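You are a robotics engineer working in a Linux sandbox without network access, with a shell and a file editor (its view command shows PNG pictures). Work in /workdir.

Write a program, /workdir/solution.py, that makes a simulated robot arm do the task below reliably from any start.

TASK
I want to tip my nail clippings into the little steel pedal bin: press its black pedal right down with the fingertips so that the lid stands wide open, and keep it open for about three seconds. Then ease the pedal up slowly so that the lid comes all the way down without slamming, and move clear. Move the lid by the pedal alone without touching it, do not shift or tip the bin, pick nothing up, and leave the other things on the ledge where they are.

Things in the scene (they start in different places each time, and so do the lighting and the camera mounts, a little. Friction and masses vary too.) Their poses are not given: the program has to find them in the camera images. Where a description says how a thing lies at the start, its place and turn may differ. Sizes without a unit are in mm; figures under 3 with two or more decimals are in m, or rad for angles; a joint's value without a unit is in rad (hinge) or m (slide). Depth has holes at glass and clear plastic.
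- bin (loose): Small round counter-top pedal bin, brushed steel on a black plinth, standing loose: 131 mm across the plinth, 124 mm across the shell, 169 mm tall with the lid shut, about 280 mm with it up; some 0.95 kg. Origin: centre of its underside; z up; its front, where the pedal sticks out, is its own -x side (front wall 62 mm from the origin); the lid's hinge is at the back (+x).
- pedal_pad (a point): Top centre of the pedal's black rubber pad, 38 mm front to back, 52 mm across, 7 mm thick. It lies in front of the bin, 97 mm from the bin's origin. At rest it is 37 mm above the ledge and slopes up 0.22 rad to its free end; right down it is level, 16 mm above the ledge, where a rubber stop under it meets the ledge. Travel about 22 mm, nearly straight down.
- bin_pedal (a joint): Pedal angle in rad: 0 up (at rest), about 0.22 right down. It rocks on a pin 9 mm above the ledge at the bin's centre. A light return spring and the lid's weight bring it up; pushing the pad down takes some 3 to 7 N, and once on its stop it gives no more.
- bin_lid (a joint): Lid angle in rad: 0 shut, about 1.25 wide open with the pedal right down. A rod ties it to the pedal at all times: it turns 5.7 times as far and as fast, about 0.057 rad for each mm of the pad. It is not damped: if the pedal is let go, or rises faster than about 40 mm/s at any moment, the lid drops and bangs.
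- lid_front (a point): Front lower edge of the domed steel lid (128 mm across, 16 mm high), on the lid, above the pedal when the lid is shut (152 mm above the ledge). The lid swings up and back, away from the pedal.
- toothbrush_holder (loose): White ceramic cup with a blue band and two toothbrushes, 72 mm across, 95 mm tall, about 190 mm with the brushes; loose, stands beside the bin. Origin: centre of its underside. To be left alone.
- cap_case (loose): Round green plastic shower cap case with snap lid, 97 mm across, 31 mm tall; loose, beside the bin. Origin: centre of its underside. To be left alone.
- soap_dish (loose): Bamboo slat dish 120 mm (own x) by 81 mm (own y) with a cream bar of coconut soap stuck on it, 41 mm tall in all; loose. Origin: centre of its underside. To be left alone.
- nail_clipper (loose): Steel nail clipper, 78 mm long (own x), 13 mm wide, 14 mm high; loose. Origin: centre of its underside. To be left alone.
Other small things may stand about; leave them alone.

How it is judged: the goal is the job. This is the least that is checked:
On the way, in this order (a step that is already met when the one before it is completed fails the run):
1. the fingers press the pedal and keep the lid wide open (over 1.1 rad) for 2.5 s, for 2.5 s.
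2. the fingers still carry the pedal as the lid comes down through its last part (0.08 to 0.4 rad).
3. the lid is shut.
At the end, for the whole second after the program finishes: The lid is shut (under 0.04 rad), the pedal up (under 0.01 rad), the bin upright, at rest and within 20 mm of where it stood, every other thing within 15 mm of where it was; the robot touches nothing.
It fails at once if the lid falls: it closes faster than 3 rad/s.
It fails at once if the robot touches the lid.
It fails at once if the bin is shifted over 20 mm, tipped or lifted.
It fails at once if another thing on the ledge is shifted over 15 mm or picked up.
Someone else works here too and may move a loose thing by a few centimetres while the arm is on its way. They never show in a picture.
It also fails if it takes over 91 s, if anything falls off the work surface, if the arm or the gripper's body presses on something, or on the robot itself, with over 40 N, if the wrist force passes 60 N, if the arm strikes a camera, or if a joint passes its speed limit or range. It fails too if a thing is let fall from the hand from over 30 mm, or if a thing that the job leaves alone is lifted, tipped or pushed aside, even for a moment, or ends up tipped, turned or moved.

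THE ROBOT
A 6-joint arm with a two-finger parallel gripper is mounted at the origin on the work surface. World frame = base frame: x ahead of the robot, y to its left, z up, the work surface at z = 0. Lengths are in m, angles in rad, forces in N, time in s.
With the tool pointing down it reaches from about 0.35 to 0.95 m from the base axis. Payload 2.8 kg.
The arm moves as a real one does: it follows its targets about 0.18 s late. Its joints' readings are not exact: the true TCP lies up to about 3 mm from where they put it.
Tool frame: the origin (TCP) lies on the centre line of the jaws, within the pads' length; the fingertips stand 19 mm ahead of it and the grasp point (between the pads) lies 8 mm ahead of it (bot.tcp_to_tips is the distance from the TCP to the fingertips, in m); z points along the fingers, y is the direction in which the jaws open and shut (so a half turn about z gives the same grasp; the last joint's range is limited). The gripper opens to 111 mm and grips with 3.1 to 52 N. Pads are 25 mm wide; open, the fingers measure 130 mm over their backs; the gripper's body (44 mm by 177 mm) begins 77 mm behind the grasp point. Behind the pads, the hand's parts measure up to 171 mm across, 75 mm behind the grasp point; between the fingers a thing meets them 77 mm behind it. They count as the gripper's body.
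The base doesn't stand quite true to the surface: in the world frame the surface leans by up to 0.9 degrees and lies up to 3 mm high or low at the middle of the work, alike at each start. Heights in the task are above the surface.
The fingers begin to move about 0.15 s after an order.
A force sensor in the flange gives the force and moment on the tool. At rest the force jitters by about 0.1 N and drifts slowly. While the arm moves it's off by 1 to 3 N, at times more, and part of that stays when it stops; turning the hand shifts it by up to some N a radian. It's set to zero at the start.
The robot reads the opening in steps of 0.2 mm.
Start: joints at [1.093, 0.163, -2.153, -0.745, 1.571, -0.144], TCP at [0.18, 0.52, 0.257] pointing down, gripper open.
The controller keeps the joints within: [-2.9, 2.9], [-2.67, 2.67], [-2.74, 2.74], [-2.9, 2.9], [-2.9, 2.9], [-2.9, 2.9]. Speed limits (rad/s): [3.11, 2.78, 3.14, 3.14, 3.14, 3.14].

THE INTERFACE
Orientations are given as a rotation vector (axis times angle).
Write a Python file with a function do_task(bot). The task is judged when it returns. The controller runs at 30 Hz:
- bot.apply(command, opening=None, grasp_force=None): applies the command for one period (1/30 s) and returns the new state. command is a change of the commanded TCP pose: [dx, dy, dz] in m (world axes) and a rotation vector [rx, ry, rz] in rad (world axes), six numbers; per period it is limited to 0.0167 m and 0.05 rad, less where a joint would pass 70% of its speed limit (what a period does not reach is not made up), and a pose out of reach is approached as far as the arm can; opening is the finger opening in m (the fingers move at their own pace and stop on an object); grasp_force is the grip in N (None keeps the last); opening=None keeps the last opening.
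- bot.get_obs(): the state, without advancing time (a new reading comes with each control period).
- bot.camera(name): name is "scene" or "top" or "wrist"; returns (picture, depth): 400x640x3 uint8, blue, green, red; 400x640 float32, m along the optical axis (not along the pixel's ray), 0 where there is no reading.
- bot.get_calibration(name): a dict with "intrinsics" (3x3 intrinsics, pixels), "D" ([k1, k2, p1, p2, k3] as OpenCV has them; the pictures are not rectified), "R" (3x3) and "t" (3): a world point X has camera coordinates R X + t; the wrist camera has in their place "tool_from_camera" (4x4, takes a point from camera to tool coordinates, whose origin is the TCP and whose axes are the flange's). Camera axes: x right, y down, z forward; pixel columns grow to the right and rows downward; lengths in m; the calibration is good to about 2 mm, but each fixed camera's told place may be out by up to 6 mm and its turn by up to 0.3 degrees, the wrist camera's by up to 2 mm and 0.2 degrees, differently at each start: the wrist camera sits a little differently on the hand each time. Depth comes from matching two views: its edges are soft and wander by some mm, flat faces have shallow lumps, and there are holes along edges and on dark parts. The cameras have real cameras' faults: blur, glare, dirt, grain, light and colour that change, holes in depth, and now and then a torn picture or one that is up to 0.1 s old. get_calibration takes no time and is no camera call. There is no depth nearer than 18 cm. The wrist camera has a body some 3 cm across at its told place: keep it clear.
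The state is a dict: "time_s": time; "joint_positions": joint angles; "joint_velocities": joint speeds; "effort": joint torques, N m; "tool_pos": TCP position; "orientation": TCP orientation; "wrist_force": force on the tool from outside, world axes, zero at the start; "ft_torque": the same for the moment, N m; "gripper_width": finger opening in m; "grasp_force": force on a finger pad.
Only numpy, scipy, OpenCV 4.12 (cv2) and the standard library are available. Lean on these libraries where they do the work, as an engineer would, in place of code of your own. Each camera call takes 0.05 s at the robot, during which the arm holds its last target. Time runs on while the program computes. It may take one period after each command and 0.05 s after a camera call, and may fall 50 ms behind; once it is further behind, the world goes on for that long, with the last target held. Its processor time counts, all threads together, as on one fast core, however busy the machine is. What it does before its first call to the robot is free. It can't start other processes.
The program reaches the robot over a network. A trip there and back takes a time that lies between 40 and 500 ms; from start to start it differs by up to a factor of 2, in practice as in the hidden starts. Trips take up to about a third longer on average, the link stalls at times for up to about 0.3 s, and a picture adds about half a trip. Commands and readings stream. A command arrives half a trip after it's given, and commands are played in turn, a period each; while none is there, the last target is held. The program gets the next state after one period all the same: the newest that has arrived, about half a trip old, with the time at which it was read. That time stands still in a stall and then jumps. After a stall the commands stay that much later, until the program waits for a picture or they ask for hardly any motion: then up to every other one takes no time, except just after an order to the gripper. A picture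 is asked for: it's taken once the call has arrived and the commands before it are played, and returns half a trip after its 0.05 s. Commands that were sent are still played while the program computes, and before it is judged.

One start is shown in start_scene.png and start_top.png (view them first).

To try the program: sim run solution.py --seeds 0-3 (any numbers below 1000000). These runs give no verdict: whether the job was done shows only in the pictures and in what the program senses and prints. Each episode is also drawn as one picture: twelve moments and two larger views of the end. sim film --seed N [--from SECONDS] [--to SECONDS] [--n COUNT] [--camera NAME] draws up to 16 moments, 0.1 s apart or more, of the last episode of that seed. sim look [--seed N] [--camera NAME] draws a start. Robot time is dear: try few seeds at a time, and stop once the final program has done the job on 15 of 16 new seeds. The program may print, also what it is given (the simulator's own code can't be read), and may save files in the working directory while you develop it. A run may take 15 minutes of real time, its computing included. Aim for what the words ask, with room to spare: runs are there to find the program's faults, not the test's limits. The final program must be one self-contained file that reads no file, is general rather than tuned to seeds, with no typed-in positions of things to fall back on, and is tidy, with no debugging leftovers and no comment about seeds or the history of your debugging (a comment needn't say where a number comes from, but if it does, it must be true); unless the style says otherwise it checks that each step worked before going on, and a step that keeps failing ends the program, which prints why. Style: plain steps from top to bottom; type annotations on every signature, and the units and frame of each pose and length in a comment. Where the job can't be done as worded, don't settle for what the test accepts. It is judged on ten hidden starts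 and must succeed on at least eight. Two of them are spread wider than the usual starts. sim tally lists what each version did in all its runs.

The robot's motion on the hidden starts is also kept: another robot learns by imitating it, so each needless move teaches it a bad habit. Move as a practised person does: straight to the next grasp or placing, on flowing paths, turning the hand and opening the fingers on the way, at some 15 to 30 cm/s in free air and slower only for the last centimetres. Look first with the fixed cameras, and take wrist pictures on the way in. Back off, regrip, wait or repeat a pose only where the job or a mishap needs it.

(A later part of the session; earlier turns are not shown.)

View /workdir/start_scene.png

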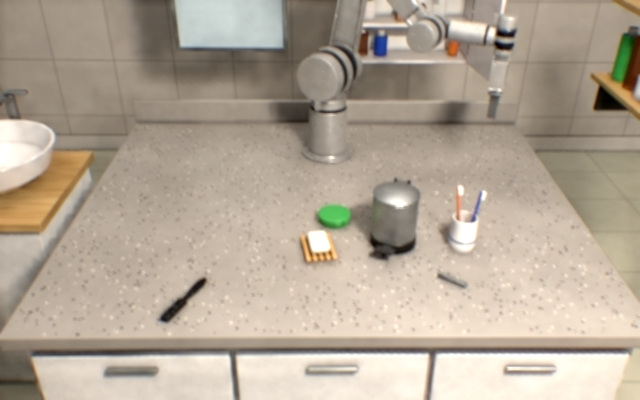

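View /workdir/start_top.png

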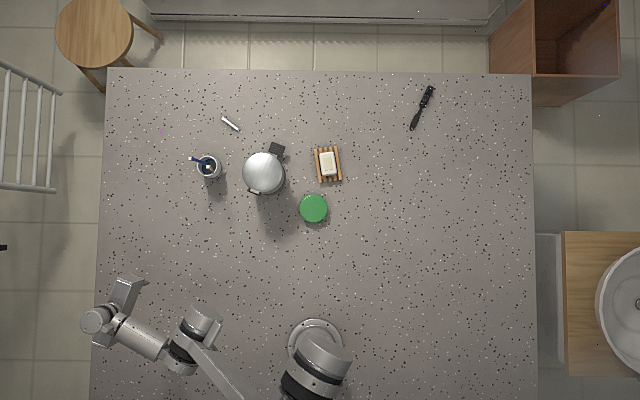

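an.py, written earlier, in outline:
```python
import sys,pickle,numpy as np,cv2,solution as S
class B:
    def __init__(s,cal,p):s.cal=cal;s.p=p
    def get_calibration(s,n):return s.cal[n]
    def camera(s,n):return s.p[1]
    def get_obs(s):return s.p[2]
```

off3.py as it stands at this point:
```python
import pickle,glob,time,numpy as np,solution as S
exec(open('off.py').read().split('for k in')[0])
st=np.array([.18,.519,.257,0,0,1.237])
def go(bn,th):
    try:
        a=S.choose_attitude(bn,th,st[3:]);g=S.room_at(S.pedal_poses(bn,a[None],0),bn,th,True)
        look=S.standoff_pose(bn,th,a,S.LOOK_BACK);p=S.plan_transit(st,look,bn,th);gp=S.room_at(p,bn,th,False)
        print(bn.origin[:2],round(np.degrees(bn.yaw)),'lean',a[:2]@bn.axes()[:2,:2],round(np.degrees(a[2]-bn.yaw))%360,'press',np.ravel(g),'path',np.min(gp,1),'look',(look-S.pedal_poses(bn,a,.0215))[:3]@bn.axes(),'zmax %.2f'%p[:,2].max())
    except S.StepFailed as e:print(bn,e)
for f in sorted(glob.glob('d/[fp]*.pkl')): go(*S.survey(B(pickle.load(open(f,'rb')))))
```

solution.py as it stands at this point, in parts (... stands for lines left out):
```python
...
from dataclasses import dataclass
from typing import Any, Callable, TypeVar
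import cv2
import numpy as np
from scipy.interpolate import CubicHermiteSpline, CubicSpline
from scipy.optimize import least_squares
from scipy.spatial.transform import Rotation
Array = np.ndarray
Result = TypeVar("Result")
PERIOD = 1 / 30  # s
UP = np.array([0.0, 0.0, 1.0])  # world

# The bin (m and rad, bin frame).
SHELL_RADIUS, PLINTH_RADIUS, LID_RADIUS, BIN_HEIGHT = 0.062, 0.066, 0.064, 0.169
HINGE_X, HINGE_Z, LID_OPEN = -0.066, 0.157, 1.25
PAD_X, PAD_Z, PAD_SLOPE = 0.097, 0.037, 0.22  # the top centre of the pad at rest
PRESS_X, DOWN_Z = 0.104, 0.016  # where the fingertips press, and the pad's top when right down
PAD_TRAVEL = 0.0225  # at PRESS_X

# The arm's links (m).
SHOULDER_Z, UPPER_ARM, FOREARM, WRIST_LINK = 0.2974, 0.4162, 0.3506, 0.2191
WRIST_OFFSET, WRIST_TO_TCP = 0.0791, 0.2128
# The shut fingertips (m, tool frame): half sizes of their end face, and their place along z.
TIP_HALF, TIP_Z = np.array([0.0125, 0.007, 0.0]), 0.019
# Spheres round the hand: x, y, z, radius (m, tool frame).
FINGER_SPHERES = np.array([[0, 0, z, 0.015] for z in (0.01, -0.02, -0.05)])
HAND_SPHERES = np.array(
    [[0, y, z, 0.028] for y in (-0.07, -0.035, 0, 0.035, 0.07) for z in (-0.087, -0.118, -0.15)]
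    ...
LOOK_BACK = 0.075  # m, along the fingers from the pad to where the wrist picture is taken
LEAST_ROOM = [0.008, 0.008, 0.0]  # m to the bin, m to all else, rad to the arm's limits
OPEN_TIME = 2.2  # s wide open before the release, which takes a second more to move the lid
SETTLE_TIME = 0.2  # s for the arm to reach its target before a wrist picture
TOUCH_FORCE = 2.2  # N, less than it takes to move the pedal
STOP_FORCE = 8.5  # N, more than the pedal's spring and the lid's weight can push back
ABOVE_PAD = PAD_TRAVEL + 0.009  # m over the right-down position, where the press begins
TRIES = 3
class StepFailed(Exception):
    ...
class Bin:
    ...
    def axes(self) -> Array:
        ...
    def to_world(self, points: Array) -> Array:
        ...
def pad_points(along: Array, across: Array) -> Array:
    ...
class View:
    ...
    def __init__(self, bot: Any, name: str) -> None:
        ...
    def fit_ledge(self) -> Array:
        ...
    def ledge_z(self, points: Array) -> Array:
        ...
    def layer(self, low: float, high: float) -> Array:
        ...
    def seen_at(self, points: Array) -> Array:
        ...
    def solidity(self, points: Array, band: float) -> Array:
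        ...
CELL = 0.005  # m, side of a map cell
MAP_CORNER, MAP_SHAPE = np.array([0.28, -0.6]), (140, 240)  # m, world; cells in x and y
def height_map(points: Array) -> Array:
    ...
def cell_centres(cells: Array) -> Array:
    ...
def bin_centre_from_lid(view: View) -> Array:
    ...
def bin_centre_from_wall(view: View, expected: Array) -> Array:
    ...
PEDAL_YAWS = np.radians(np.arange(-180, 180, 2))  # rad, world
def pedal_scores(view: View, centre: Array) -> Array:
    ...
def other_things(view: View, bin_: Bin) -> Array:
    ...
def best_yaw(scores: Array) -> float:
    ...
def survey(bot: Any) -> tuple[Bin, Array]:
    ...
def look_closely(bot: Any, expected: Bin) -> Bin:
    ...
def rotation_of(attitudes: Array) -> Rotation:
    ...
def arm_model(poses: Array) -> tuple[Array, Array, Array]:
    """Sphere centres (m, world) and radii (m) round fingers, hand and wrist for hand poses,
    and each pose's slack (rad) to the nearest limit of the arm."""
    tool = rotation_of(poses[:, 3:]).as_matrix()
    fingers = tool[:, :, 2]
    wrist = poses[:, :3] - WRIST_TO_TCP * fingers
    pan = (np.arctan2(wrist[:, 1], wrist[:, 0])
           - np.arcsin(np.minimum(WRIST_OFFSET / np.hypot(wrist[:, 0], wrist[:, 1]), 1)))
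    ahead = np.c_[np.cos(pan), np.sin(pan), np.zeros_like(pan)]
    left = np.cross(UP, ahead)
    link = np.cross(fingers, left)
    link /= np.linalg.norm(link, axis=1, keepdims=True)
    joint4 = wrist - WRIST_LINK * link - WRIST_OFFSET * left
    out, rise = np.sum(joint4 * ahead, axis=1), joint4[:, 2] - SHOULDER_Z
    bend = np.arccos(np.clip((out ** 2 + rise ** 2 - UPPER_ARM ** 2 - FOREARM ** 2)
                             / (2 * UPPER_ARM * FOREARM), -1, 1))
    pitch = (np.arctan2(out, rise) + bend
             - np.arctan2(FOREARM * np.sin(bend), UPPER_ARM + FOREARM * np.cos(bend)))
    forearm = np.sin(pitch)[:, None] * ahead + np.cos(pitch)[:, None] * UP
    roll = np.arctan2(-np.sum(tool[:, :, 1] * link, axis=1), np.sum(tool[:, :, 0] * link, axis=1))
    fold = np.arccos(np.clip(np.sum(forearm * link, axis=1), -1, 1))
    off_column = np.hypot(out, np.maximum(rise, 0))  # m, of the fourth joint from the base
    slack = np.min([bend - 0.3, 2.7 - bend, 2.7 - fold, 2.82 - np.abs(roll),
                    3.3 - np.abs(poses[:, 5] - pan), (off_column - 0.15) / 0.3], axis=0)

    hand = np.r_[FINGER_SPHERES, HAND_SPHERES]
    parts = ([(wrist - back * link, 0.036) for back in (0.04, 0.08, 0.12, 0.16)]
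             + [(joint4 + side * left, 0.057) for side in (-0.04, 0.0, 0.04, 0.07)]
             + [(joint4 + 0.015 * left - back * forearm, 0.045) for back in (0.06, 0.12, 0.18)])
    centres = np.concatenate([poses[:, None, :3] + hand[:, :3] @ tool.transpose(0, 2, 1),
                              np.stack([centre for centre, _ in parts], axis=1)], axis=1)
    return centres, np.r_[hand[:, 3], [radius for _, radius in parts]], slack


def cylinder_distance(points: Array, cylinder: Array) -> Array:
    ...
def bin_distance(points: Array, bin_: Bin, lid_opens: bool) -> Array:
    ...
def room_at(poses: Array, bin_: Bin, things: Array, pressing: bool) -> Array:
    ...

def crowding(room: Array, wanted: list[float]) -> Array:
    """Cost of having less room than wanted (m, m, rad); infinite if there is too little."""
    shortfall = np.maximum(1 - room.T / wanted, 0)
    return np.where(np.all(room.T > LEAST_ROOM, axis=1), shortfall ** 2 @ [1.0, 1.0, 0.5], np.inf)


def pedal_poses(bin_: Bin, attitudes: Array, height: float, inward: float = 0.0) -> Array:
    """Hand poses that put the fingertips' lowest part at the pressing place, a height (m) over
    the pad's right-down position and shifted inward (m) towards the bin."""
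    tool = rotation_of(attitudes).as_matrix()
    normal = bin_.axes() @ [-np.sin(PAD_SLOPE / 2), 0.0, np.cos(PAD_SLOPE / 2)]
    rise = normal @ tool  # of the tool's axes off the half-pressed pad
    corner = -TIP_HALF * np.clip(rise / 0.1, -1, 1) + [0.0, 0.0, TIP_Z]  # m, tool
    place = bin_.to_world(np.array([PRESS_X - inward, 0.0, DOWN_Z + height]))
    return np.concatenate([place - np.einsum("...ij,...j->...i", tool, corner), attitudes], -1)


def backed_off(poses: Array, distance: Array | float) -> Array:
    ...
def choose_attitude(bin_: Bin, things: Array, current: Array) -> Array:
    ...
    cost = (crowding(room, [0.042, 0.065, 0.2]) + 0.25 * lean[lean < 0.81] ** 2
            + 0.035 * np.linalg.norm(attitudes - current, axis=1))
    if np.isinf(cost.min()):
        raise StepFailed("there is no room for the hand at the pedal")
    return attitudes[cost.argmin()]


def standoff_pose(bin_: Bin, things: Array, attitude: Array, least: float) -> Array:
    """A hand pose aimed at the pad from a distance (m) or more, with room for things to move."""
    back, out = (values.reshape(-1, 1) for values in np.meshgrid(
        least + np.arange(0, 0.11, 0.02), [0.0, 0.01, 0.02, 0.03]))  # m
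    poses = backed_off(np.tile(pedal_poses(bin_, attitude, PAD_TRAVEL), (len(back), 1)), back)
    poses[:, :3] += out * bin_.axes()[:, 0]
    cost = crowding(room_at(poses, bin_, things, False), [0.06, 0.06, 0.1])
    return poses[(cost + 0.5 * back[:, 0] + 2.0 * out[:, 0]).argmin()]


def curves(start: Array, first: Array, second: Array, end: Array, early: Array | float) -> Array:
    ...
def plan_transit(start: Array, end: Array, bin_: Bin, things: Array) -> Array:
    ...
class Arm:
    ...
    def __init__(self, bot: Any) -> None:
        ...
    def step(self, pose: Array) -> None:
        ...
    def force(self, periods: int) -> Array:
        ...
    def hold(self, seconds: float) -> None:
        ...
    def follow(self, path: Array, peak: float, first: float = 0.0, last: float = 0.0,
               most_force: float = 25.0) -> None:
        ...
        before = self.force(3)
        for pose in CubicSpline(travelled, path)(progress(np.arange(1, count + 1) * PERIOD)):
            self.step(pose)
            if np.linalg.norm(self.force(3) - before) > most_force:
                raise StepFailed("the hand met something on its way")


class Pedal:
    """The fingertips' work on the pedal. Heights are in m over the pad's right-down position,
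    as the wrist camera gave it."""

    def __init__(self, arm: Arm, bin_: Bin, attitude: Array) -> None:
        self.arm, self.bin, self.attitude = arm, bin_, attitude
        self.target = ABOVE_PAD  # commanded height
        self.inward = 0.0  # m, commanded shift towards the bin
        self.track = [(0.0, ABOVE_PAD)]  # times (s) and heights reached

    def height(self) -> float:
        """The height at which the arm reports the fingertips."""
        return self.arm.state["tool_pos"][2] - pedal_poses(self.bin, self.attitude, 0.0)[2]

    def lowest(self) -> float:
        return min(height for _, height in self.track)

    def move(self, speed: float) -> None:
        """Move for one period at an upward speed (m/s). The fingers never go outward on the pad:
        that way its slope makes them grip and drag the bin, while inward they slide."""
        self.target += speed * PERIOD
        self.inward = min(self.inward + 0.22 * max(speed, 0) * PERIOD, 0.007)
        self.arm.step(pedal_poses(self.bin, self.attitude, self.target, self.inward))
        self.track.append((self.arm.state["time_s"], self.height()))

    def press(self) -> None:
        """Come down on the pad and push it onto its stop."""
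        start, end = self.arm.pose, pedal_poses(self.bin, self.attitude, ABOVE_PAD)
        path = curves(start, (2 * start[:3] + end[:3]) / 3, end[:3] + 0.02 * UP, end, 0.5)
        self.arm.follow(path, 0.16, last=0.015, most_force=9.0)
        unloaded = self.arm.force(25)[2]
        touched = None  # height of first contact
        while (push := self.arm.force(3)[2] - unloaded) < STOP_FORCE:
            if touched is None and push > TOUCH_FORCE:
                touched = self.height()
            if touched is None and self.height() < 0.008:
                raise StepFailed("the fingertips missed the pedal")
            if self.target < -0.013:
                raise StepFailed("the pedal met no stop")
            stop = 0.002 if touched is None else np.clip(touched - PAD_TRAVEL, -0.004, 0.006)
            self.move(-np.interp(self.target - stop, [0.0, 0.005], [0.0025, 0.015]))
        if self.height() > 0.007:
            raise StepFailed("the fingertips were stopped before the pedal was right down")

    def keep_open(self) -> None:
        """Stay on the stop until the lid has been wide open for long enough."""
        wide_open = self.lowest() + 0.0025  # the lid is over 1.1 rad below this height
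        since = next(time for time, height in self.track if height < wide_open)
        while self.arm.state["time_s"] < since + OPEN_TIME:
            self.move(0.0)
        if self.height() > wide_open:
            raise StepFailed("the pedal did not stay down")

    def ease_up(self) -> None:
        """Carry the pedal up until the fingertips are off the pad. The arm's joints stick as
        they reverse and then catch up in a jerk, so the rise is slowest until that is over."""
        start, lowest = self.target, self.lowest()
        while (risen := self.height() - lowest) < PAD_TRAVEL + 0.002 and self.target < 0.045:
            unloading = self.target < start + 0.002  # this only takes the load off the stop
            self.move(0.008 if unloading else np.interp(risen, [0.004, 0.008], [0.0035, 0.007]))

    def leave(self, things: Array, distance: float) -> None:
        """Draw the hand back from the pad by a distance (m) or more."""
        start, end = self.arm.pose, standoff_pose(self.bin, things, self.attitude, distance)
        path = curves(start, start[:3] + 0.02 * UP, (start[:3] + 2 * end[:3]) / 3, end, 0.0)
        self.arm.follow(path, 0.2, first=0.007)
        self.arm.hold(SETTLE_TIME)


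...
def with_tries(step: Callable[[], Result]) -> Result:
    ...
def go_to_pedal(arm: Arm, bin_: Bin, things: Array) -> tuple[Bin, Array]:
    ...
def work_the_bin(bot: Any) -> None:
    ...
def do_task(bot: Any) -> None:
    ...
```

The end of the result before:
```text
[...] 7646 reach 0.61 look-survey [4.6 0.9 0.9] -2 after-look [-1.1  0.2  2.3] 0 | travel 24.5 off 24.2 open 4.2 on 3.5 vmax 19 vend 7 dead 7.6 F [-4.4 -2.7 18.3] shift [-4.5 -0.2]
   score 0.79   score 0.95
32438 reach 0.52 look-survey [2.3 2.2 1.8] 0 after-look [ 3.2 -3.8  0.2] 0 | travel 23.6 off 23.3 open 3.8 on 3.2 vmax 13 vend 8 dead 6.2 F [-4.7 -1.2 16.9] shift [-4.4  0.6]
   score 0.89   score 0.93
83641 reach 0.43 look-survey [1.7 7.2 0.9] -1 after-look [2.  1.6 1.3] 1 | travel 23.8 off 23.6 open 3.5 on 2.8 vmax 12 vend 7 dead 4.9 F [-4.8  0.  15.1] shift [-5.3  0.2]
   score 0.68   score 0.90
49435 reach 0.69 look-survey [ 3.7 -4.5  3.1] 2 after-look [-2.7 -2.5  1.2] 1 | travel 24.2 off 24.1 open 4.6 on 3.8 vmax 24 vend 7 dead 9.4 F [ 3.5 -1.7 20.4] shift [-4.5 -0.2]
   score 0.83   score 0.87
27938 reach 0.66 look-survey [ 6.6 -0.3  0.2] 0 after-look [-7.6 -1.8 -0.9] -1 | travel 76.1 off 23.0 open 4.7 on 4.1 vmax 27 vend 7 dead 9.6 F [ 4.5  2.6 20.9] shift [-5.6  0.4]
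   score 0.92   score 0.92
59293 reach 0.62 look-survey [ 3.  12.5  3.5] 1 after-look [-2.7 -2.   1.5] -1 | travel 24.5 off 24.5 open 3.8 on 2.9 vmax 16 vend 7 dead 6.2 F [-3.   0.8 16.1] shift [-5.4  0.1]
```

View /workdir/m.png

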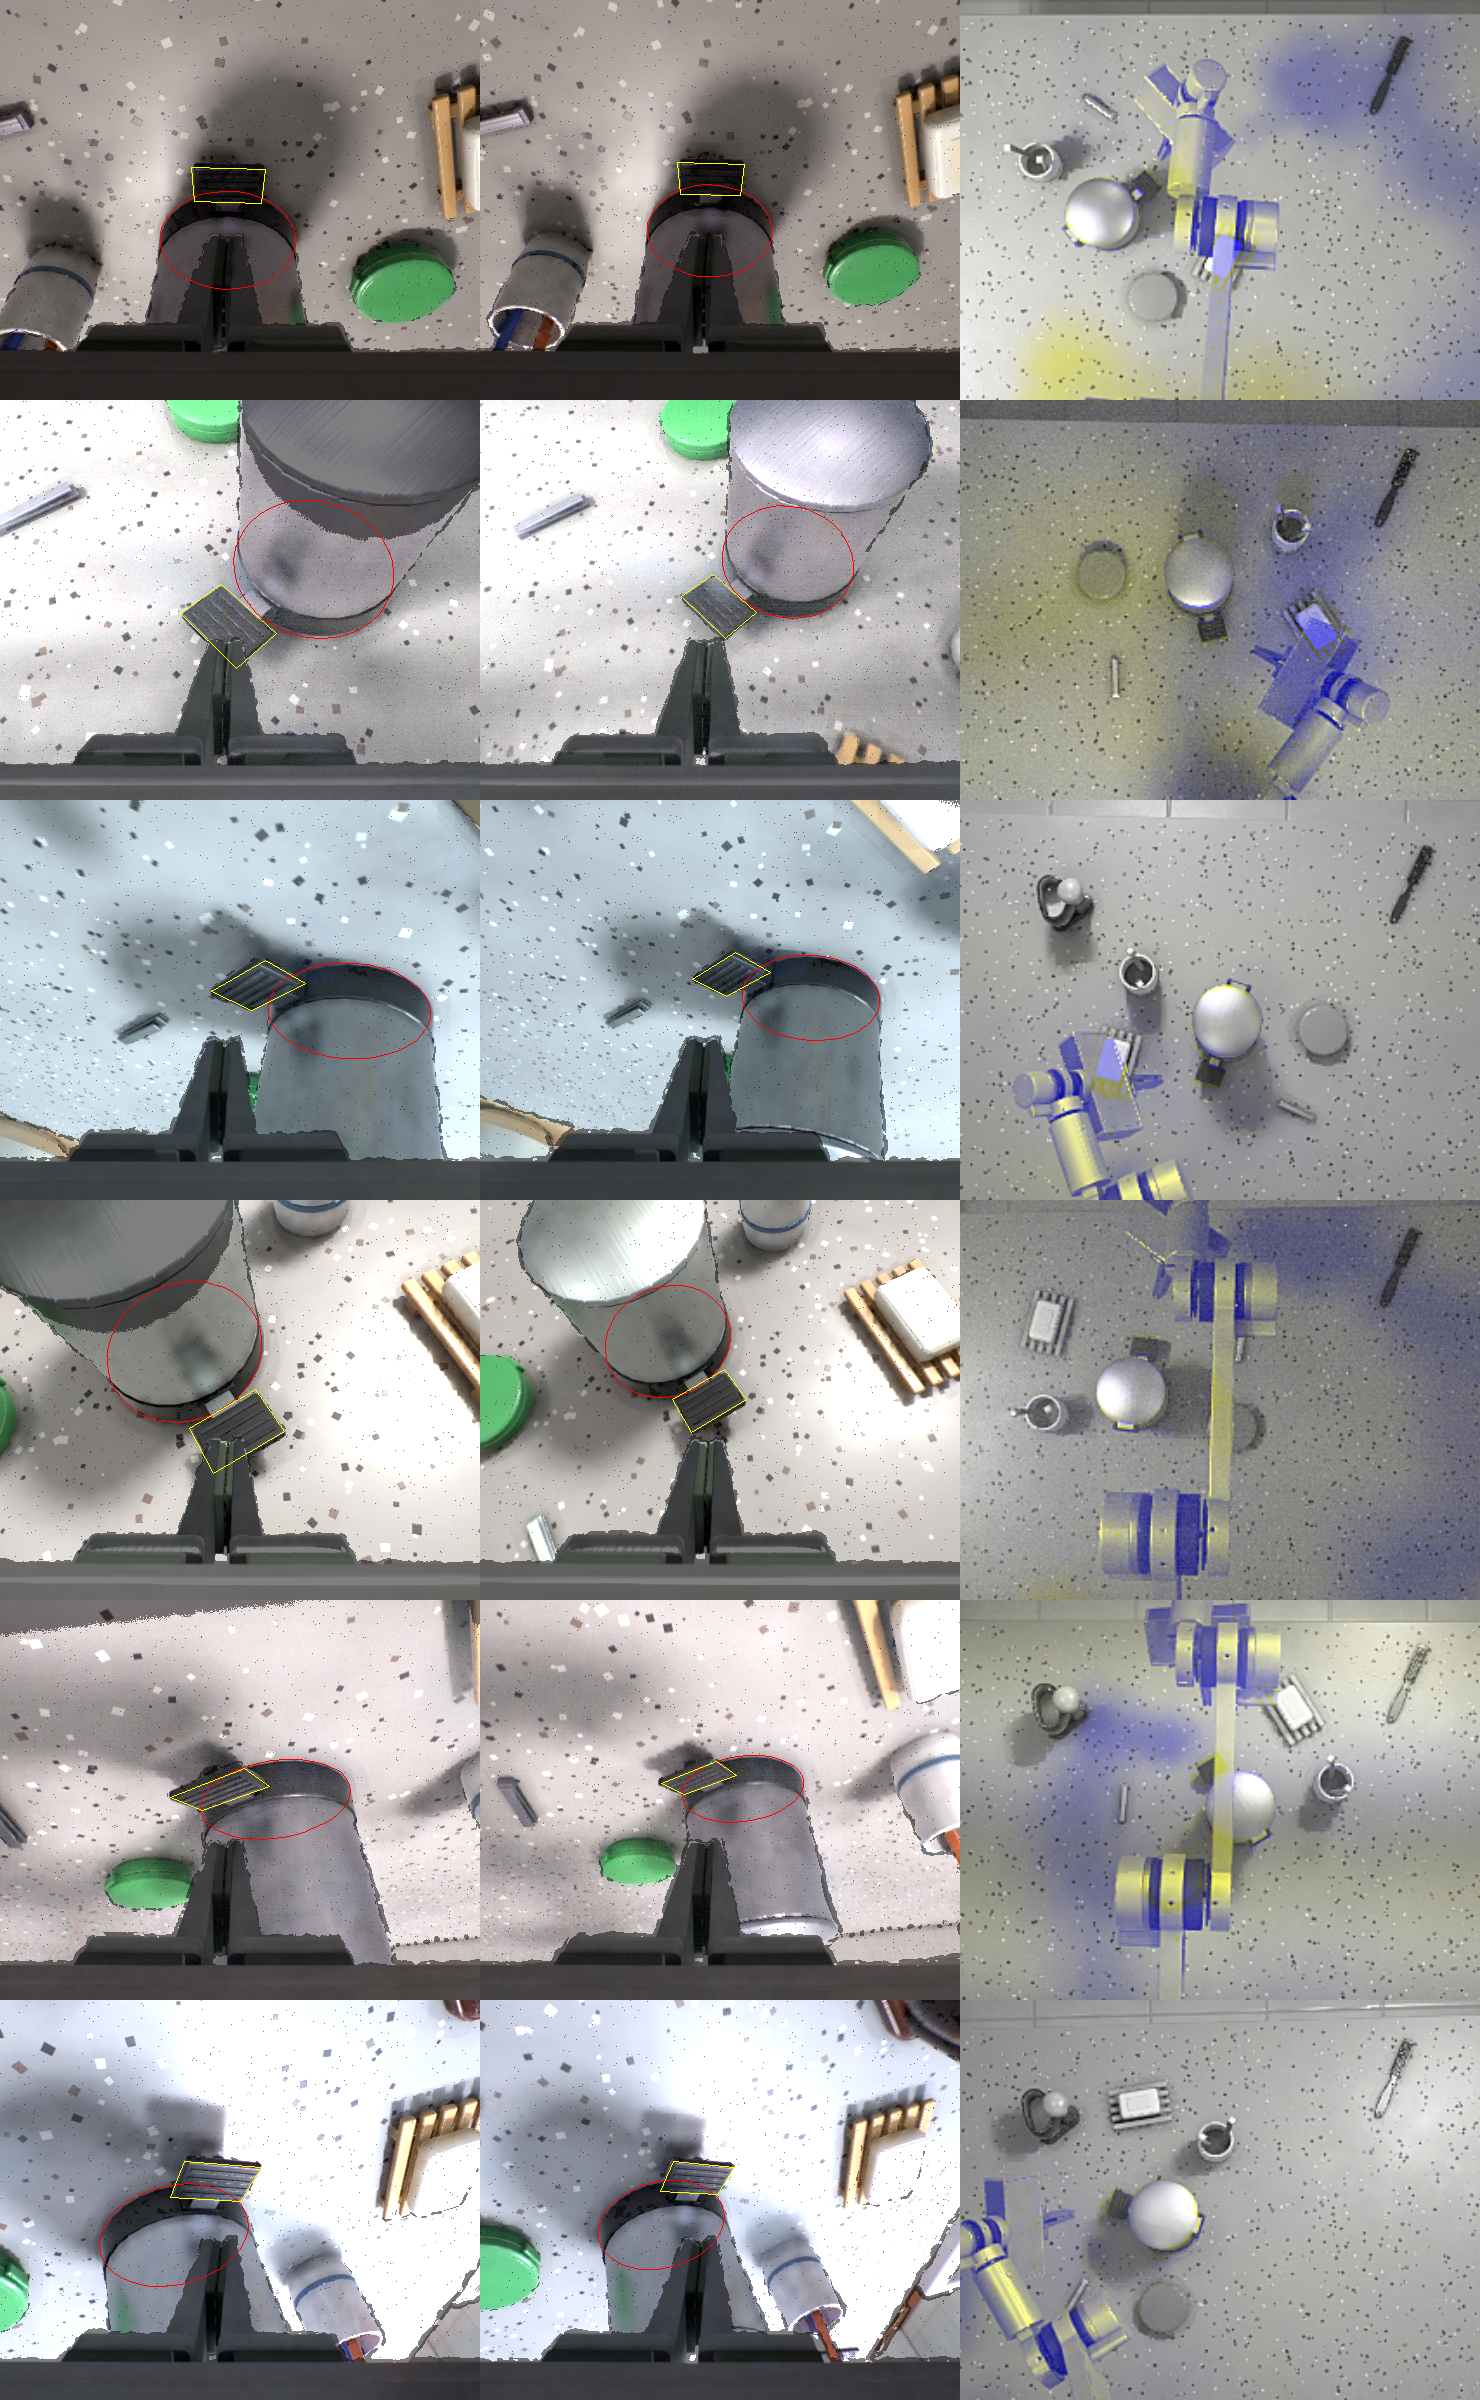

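```bash
cd /workdir; python3 - <<'E'
from an import *
cal,L,P=load('27938');print([(x[0],x[3]) for x in P])
V=np.array([l[1]['joint_velocities'] for l in L]);i=np.abs(V).max(1).argmax()
for j in list(range(i-12,i+12,3))+list(range(P[2][3],P[2][3]+45,2)):print(j,L[j][1]['time_s'],L[j][1]['joint_positions'],V[j],L[j][1]['tool_pos'],L[j][1]['wrist_force'])
E
```

```text
[('top', 0), ('scene', 0), ('wrist', 126), ('wrist', 492), ('top', 492)]
479 17.3167 [-0.04  0.95 -1.01  0.36  1.46 -0.  ] [0.   0.19 0.78 0.58 0.   0.02] [0.68 0.02 0.11] [-2.81  1.46 -0.56]
482 17.375 [-0.04  0.96 -0.96  0.4   1.46 -0.  ] [-0.    0.26  0.89  0.64  0.01  0.02] [0.69 0.02 0.11] [-1.78  1.53  0.4 ]
485 17.5167 [-0.04  1.   -0.82  0.5   1.46  0.  ] [0.03 0.37 1.12 0.75 0.02 0.02] [0.71 0.03 0.13] [-1.21  0.5   0.04]
488 17.6 [-0.04  1.04 -0.72  0.56  1.46  0.  ] [0.03 0.44 1.25 0.81 0.02 0.02] [0.72 0.03 0.14] [-2.89  1.33 -0.02]
491 17.7083 [-0.04  1.09 -0.57  0.65  1.46  0.01] [0.03 0.53 1.42 0.89 0.02 0.02] [0.74 0.03 0.15] [-1.7   1.91  1.11]
Traceback (most recent call last):
  File "<stdin>", line 4, in <module>
IndexError: list index out of range
```

```bash
cd /workdir; python3 - <<'E'
s=open('solution.py').read()
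def rep(a,b):
    global s
    assert s.count(a)==1,a
    s=s.replace(a,b)
def cut(a,b,new=''):
    global s
    i=s.index(a);j=s.index(b,i) if b else len(s);s=s[:i]+new+s[j:]
cut("PRESS_X, DOWN_Z","\n# The arm's links","""PIN_Z = 0.009  # the pedal's pivot, on the bin's axis
PRESS_X, DOWN_Z = 0.103, 0.016  # the place on the pad that is pressed, when right down
PAD_TRAVEL = 0.022
""")
rep("height: float, inward: float = 0.0)","height: float)")
rep("""lowest part at the pressing place, a height (m) over
    the pad's right-down position and shifted inward (m) towards the bin.""","""lowest part on the arc that the pad travels,
    at a height (m) over its right-down position.""")
rep("""    place = bin_.to_world(np.array([PRESS_X - inward, 0.0, DOWN_Z + height]))
""","""    out = np.sqrt(PRESS_X ** 2 + (DOWN_Z - PIN_Z) ** 2 - (DOWN_Z + height - PIN_Z) ** 2)
    place = bin_.to_world(np.array([out, 0.0, DOWN_Z + height]))
""")
rep("bend - 0.3, 2.7 - bend","(bend - 0.3) / 2.5, 2.7 - bend")
rep("attitude: Array, least: float) -> Array:","attitude: Array, distance: float) -> Array:")
rep("from a distance (m) or more, with","from about a distance (m), with")
rep("least + np.arange(0, 0.11, 0.02)","LOOK_BACK + np.arange(0, 0.11, 0.015)")
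rep("(cost + 0.5 * back[:, 0] + 2.0 * out[:, 0])","(cost + 0.5 * np.abs(back[:, 0] - distance) + 2.0 * out[:, 0])")
rep("by a distance (m) or more.","by about a distance (m).")
cut("class Pedal:","    def keep_open",'''class Pedal:
    """The fingertips' work on the pedal. Heights are in m over the pad's right-down position,
    as the wrist camera gave it."""

    def __init__(self, arm: Arm, bin_: Bin, attitude: Array) -> None:
        self.arm, self.bin, self.attitude = arm, bin_, attitude
        self.target = ABOVE_PAD  # commanded height
        self.trim = np.zeros(6)  # added to the commanded hand pose
        self.track = [(0.0, ABOVE_PAD)]  # times (s) and heights reached
        self.touch_height: float | None = None  # height at first contact
        self.touch_offset = np.zeros(2)  # off_arc() at first contact

    def height(self) -> float:
        """The height at which the arm reports the fingertips."""
        return self.arm.state["tool_pos"][2] - pedal_poses(self.bin, self.attitude, 0.0)[2]

    def lowest(self) -> float:
        return min(height for _, height in self.track)

    def off_arc(self) -> Array:
        """How far (m, world x and y) the arm reports the fingertips off the pad's arc."""
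        on_arc = pedal_poses(self.bin, self.attitude, min(self.height(), ABOVE_PAD))
        return self.arm.state["tool_pos"][:2] - on_arc[:2]

    def move(self, speed: float, steer: bool = False) -> None:
        """Follow the pad's arc for one period at an upward speed (m/s). The rubber grips, so the
        bin goes wherever the fingertips stray; steering brings them back to where they touched."""
        self.target += speed * PERIOD
        if steer and self.touch_height is not None:
            stray = self.off_arc() - self.touch_offset
            self.trim[:2] = np.clip(self.trim[:2] - 1.0 * PERIOD * stray, -0.005, 0.005)
        self.arm.step(pedal_poses(self.bin, self.attitude, self.target) + self.trim)
        self.track.append((self.arm.state["time_s"], self.height()))

    def press(self) -> None:
        """Come down on the pad and push it onto its stop."""
        start, end = self.arm.pose, pedal_poses(self.bin, self.attitude, ABOVE_PAD)
        path = curves(start, (2 * start[:3] + end[:3]) / 3, end[:3] + 0.025 * UP, end, 0.5)
        self.arm.follow(path, 0.16, last=0.015, most_force=9.0)
        unloaded = self.arm.force(25)[2]
        stop = 0.002  # the height at which the stop is expected
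        while (push := self.arm.force(3)[2] - unloaded) < STOP_FORCE:
            if self.touch_height is None and push > TOUCH_FORCE and self.height() < ABOVE_PAD:
                self.touch_height, self.touch_offset = self.height(), self.off_arc()
                stop = np.clip(self.touch_height - PAD_TRAVEL, -0.004, 0.006)
            if self.touch_height is None and self.height() < 0.008:
                raise StepFailed("the fingertips missed the pedal")
            if self.target < -0.013:
                raise StepFailed("the pedal met no stop")
            to_go = self.target - stop
            self.move(-np.interp(to_go, [0.0, 0.005], [0.0025, 0.015]), steer=to_go > 0)
        if self.height() > 0.007:
            raise StepFailed("the fingertips were stopped before the pedal was right down")

''')
rep("""            self.move(0.008 if unloading else np.interp(risen, [0.004, 0.008], [0.0035, 0.007]))""","""            speed = 0.008 if unloading else np.interp(risen, [0.004, 0.008], [0.0035, 0.007])
            self.move(speed, steer=risen > 0.002)""")
rep("PAD_TRAVEL + 0.002 and","PAD_TRAVEL + 0.003 and")
open('solution.py','w').write(s)
E
python3 off3.py | cut -c1-140
cat solution.py wrap.txt > dev.py; sim run dev.py --seeds 2,14,16,17,18,19 | tee log | grep -v -e Bin -e drawn -e printed; python3 rep.py $(awk '/tag/{print $2}' log)
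```

View /workdir/m.png

```text
[0.555 0.144] -124 lean [0.6 0.2] 210 press [0.042 0.073 0.224] path [0.063 0.061 0.101] look [0.05  0.017 0.073] zmax 0.28
[0.579 0.052] -61 lean [ 0.6 -0. ] 150 press [0.042 0.064 0.568] path [0.051 0.084 0.307] look [0.051 0.    0.075] zmax 0.27
[ 0.561 -0.019] 30 lean [ 0.7 -0.3] 330 press [0.042 0.06  0.349] path [0.062 0.09  0.208] look [ 0.047 -0.02   0.055] zmax 0.26
[0.602 0.217] 178 lean [ 0.4 -0.2] 345 press [0.039 0.083 0.32 ] path [0.059 0.134 0.165] look [ 0.046 -0.023  0.109] zmax 0.26
[0.577 0.001] 156 lean [ 0.4 -0.4] 345 press [0.044 0.066 0.246] path [0.057 0.117 0.151] look [ 0.04  -0.04   0.089] zmax 0.26
[0.617 0.024] -165 lean [0.5 0.5] 225 press [0.038 0.054 0.254] path [0.055 0.106 0.097] look [0.041 0.041 0.069] zmax 0.27
[ 0.572 -0.082] 101 lean [ 0.4 -0. ] 0 press [0.039 0.071 0.433] path [0.057 0.147 0.402] look [0.047 0.    0.111] zmax 0.26
[ 0.566 -0.125] 119 lean [ 0.4 -0. ] 0 press [0.039 0.066 0.294] path [0.057 0.147 0.131] look [ 0.047 -0.     0.111] zmax 0.26
[0.591 0.005] -13 lean [ 0.6 -0.4] 135 press [0.04  0.068 0.318] path [0.054 0.057 0.274] look [ 0.041 -0.027  0.057] zmax 0.29
[0.568 0.175] -11 lean [ 0.6 -0.2] 150 press [0.04  0.073 0.319] path [0.057 0.052 0.291] look [ 0.05  -0.017  0.073] zmax 0.27
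[ 0.487 -0.045] -31 lean [ 0.6 -0.3] 135 press [0.038 0.064 0.471] path [0.05  0.06  0.405] look [ 0.042 -0.021  0.059] zmax 0.29
[0.545 0.097] 69 lean [0.4 0.4] 0 press [0.041 0.058 0.623] path [0.056 0.106 0.544] look [0.04  0.04  0.089] zmax 0.26
[ 0.62  -0.053] -48 lean [ 0.6 -0. ] 150 press [0.042 0.064 0.406] path [0.053 0.113 0.282] look [ 0.051 -0.     0.075] zmax 0.30
[0.583 0.1  ] -158 lean [0.4 0.6] 225 press [0.033 0.067 0.202] path [0.056 0.106 0.101] look [0.033 0.049 0.068] zmax 0.29
[0.528 0.202] -48 lean [ 0.6 -0. ] 150 press [0.042 0.064 0.603] path [0.057 0.113 0.413] look [ 0.051 -0.     0.075] zmax 0.27
[0.648 0.088] -48 lean [ 0.6 -0. ] 150 press [0.042 0.064 0.414] path [0.057 0.113 0.305] look [0.051 0.    0.075] zmax 0.30
[0.522 0.   ] 161 lean [ 0.3 -0.6] 315 press [0.028 0.036 0.129] path [0.058 0.069 0.163] look [ 0.029 -0.058  0.083] zmax 0.26
[ 0.554 -0.016] -174 lean [0.4 0.7] 240 press [0.026 0.047 0.111] path [0.056 0.095 0.097] look [0.032 0.056 0.063] zmax 0.32
[ 0.529 -0.029] 141 lean [ 0.5 -0.4] 315 press [0.033 0.054 0.193] path [0.057 0.11  0.166] look [ 0.042 -0.034  0.073] zmax 0.26
[0.524 0.038] -135 lean [0.6 0.4] 210 press [0.048 0.073 0.187] path [0.058 0.057 0.089] look [0.041 0.027 0.057] zmax 0.30
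[0.571 0.04 ] 71 lean [0.4 0.2] 0 press [0.038 0.065 0.686] path [0.058 0.084 0.544] look [0.046 0.023 0.109] zmax 0.26
[ 0.649 -0.045] 120 lean [ 0.4 -0. ] 0 press [0.039 0.066 0.53 ] path [0.057 0.147 0.363] look [ 0.047 -0.     0.111] zmax 0.26
seed 2: ran (22.33 s, 0.38 s of it while the program computed)
  peaks (forces smoothed over 0.04 s; joint_speed as a share of its limit): {'wrist_N': 18.09, 'joint_speed': 0.27}
    tag 6489
seed 14: ran (19.82 s, 0.36 s of it while the program computed)
  peaks (forces smoothed over 0.04 s; joint_speed as a share of its limit): {'wrist_N': 16.68, 'joint_speed': 0.33}
    tag 27938
seed 16: ran (19.97 s, 0.37 s of it while the program computed)
  peaks (forces smoothed over 0.04 s; joint_speed as a share of its limit): {'wrist_N': 16.91, 'joint_speed': 0.31}
    tag 44594
seed 17: ran (20.36 s, 0.37 s of it while the program computed)
  peaks (forces smoothed over 0.04 s; joint_speed as a share of its limit): {'wrist_N': 18.23, 'joint_speed': 0.27}
    tag 22059
seed 18: ran (19.67 s, 0.35 s of it while the program computed)
  peaks (forces smoothed over 0.04 s; joint_speed as a share of its limit): {'wrist_N': 18.04, 'joint_speed': 0.34}
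    tag 69769
seed 19: ran (18.6 s, 0.35 s of it while the program computed)
  peaks (forces smoothed over 0.04 s; joint_speed as a share of its limit): {'wrist_N': 16.15, 'joint_speed': 0.42}
    tag 28366
6 run
   score 0.69   score 0.88
6489 reach 0.70 look-survey [ 3.4 -1.6 -2.7] 0 after-look [ 2.5 -4.9  1.9] 2 | travel 22.7 off 22.3 open 4.8 on 4.4 vmax 25 vend 9 dead 9.8 F [-2.5 -1.7 17.5] shift [ 1.8 -0.8]
   score 0.82   score 0.85
27938 reach 0.66 look-survey [ 5.7 -0.2 -0.8] 1 after-look [3.4 3.1 2.9] 0 | travel 22.4 off 22.2 open 4.7 on 4.2 vmax 28 vend 9 dead 9.7 F [-6.3 -1.1 16.5] shift [0.9 0.2]
   score 0.92   score 0.89
44594 reach 0.53 look-survey [11.  11.2  0.2] 4 after-look [-3.6  3.  -2.9] 0 | travel 22.0 off 22.1 open 3.6 on 3.2 vmax 17 vend 9 dead 5.6 F [-4.2  3.6 16.6] shift [0. 0.]
   score 0.51   score 0.77
22059 reach 0.64 look-survey [12.8 -3.3  0.5] -2 after-look [ 1.3 -6.9  2.7] 0 | travel 22.2 off 21.8 open 4.3 on 3.9 vmax 22 vend 11 dead 8.2 F [-3.9 -2.6 17.5] shift [0.9 0.2]
   score 0.78   score 0.94
69769 reach 0.49 look-survey [-1.  -5.   2.3] 0 after-look [-0.3 -4.3  0.9] -0 | travel 23.3 off 23.3 open 3.6 on 2.8 vmax 14 vend 8 dead 5.5 F [-6.4 -0.3 17.4] shift [0.2 0.6]
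   score 0.72   score 0.89
28366 reach 0.54 look-survey [-2.  -4.4  3.2] 0 after-look [-5.6  1.   0.1] 1 | travel 22.4 off 22.0 open 3.5 on 3.1 vmax 18 vend 7 dead 5.5 F [-5.8 -0.7 14.5] shift [0.6 0. ]
```

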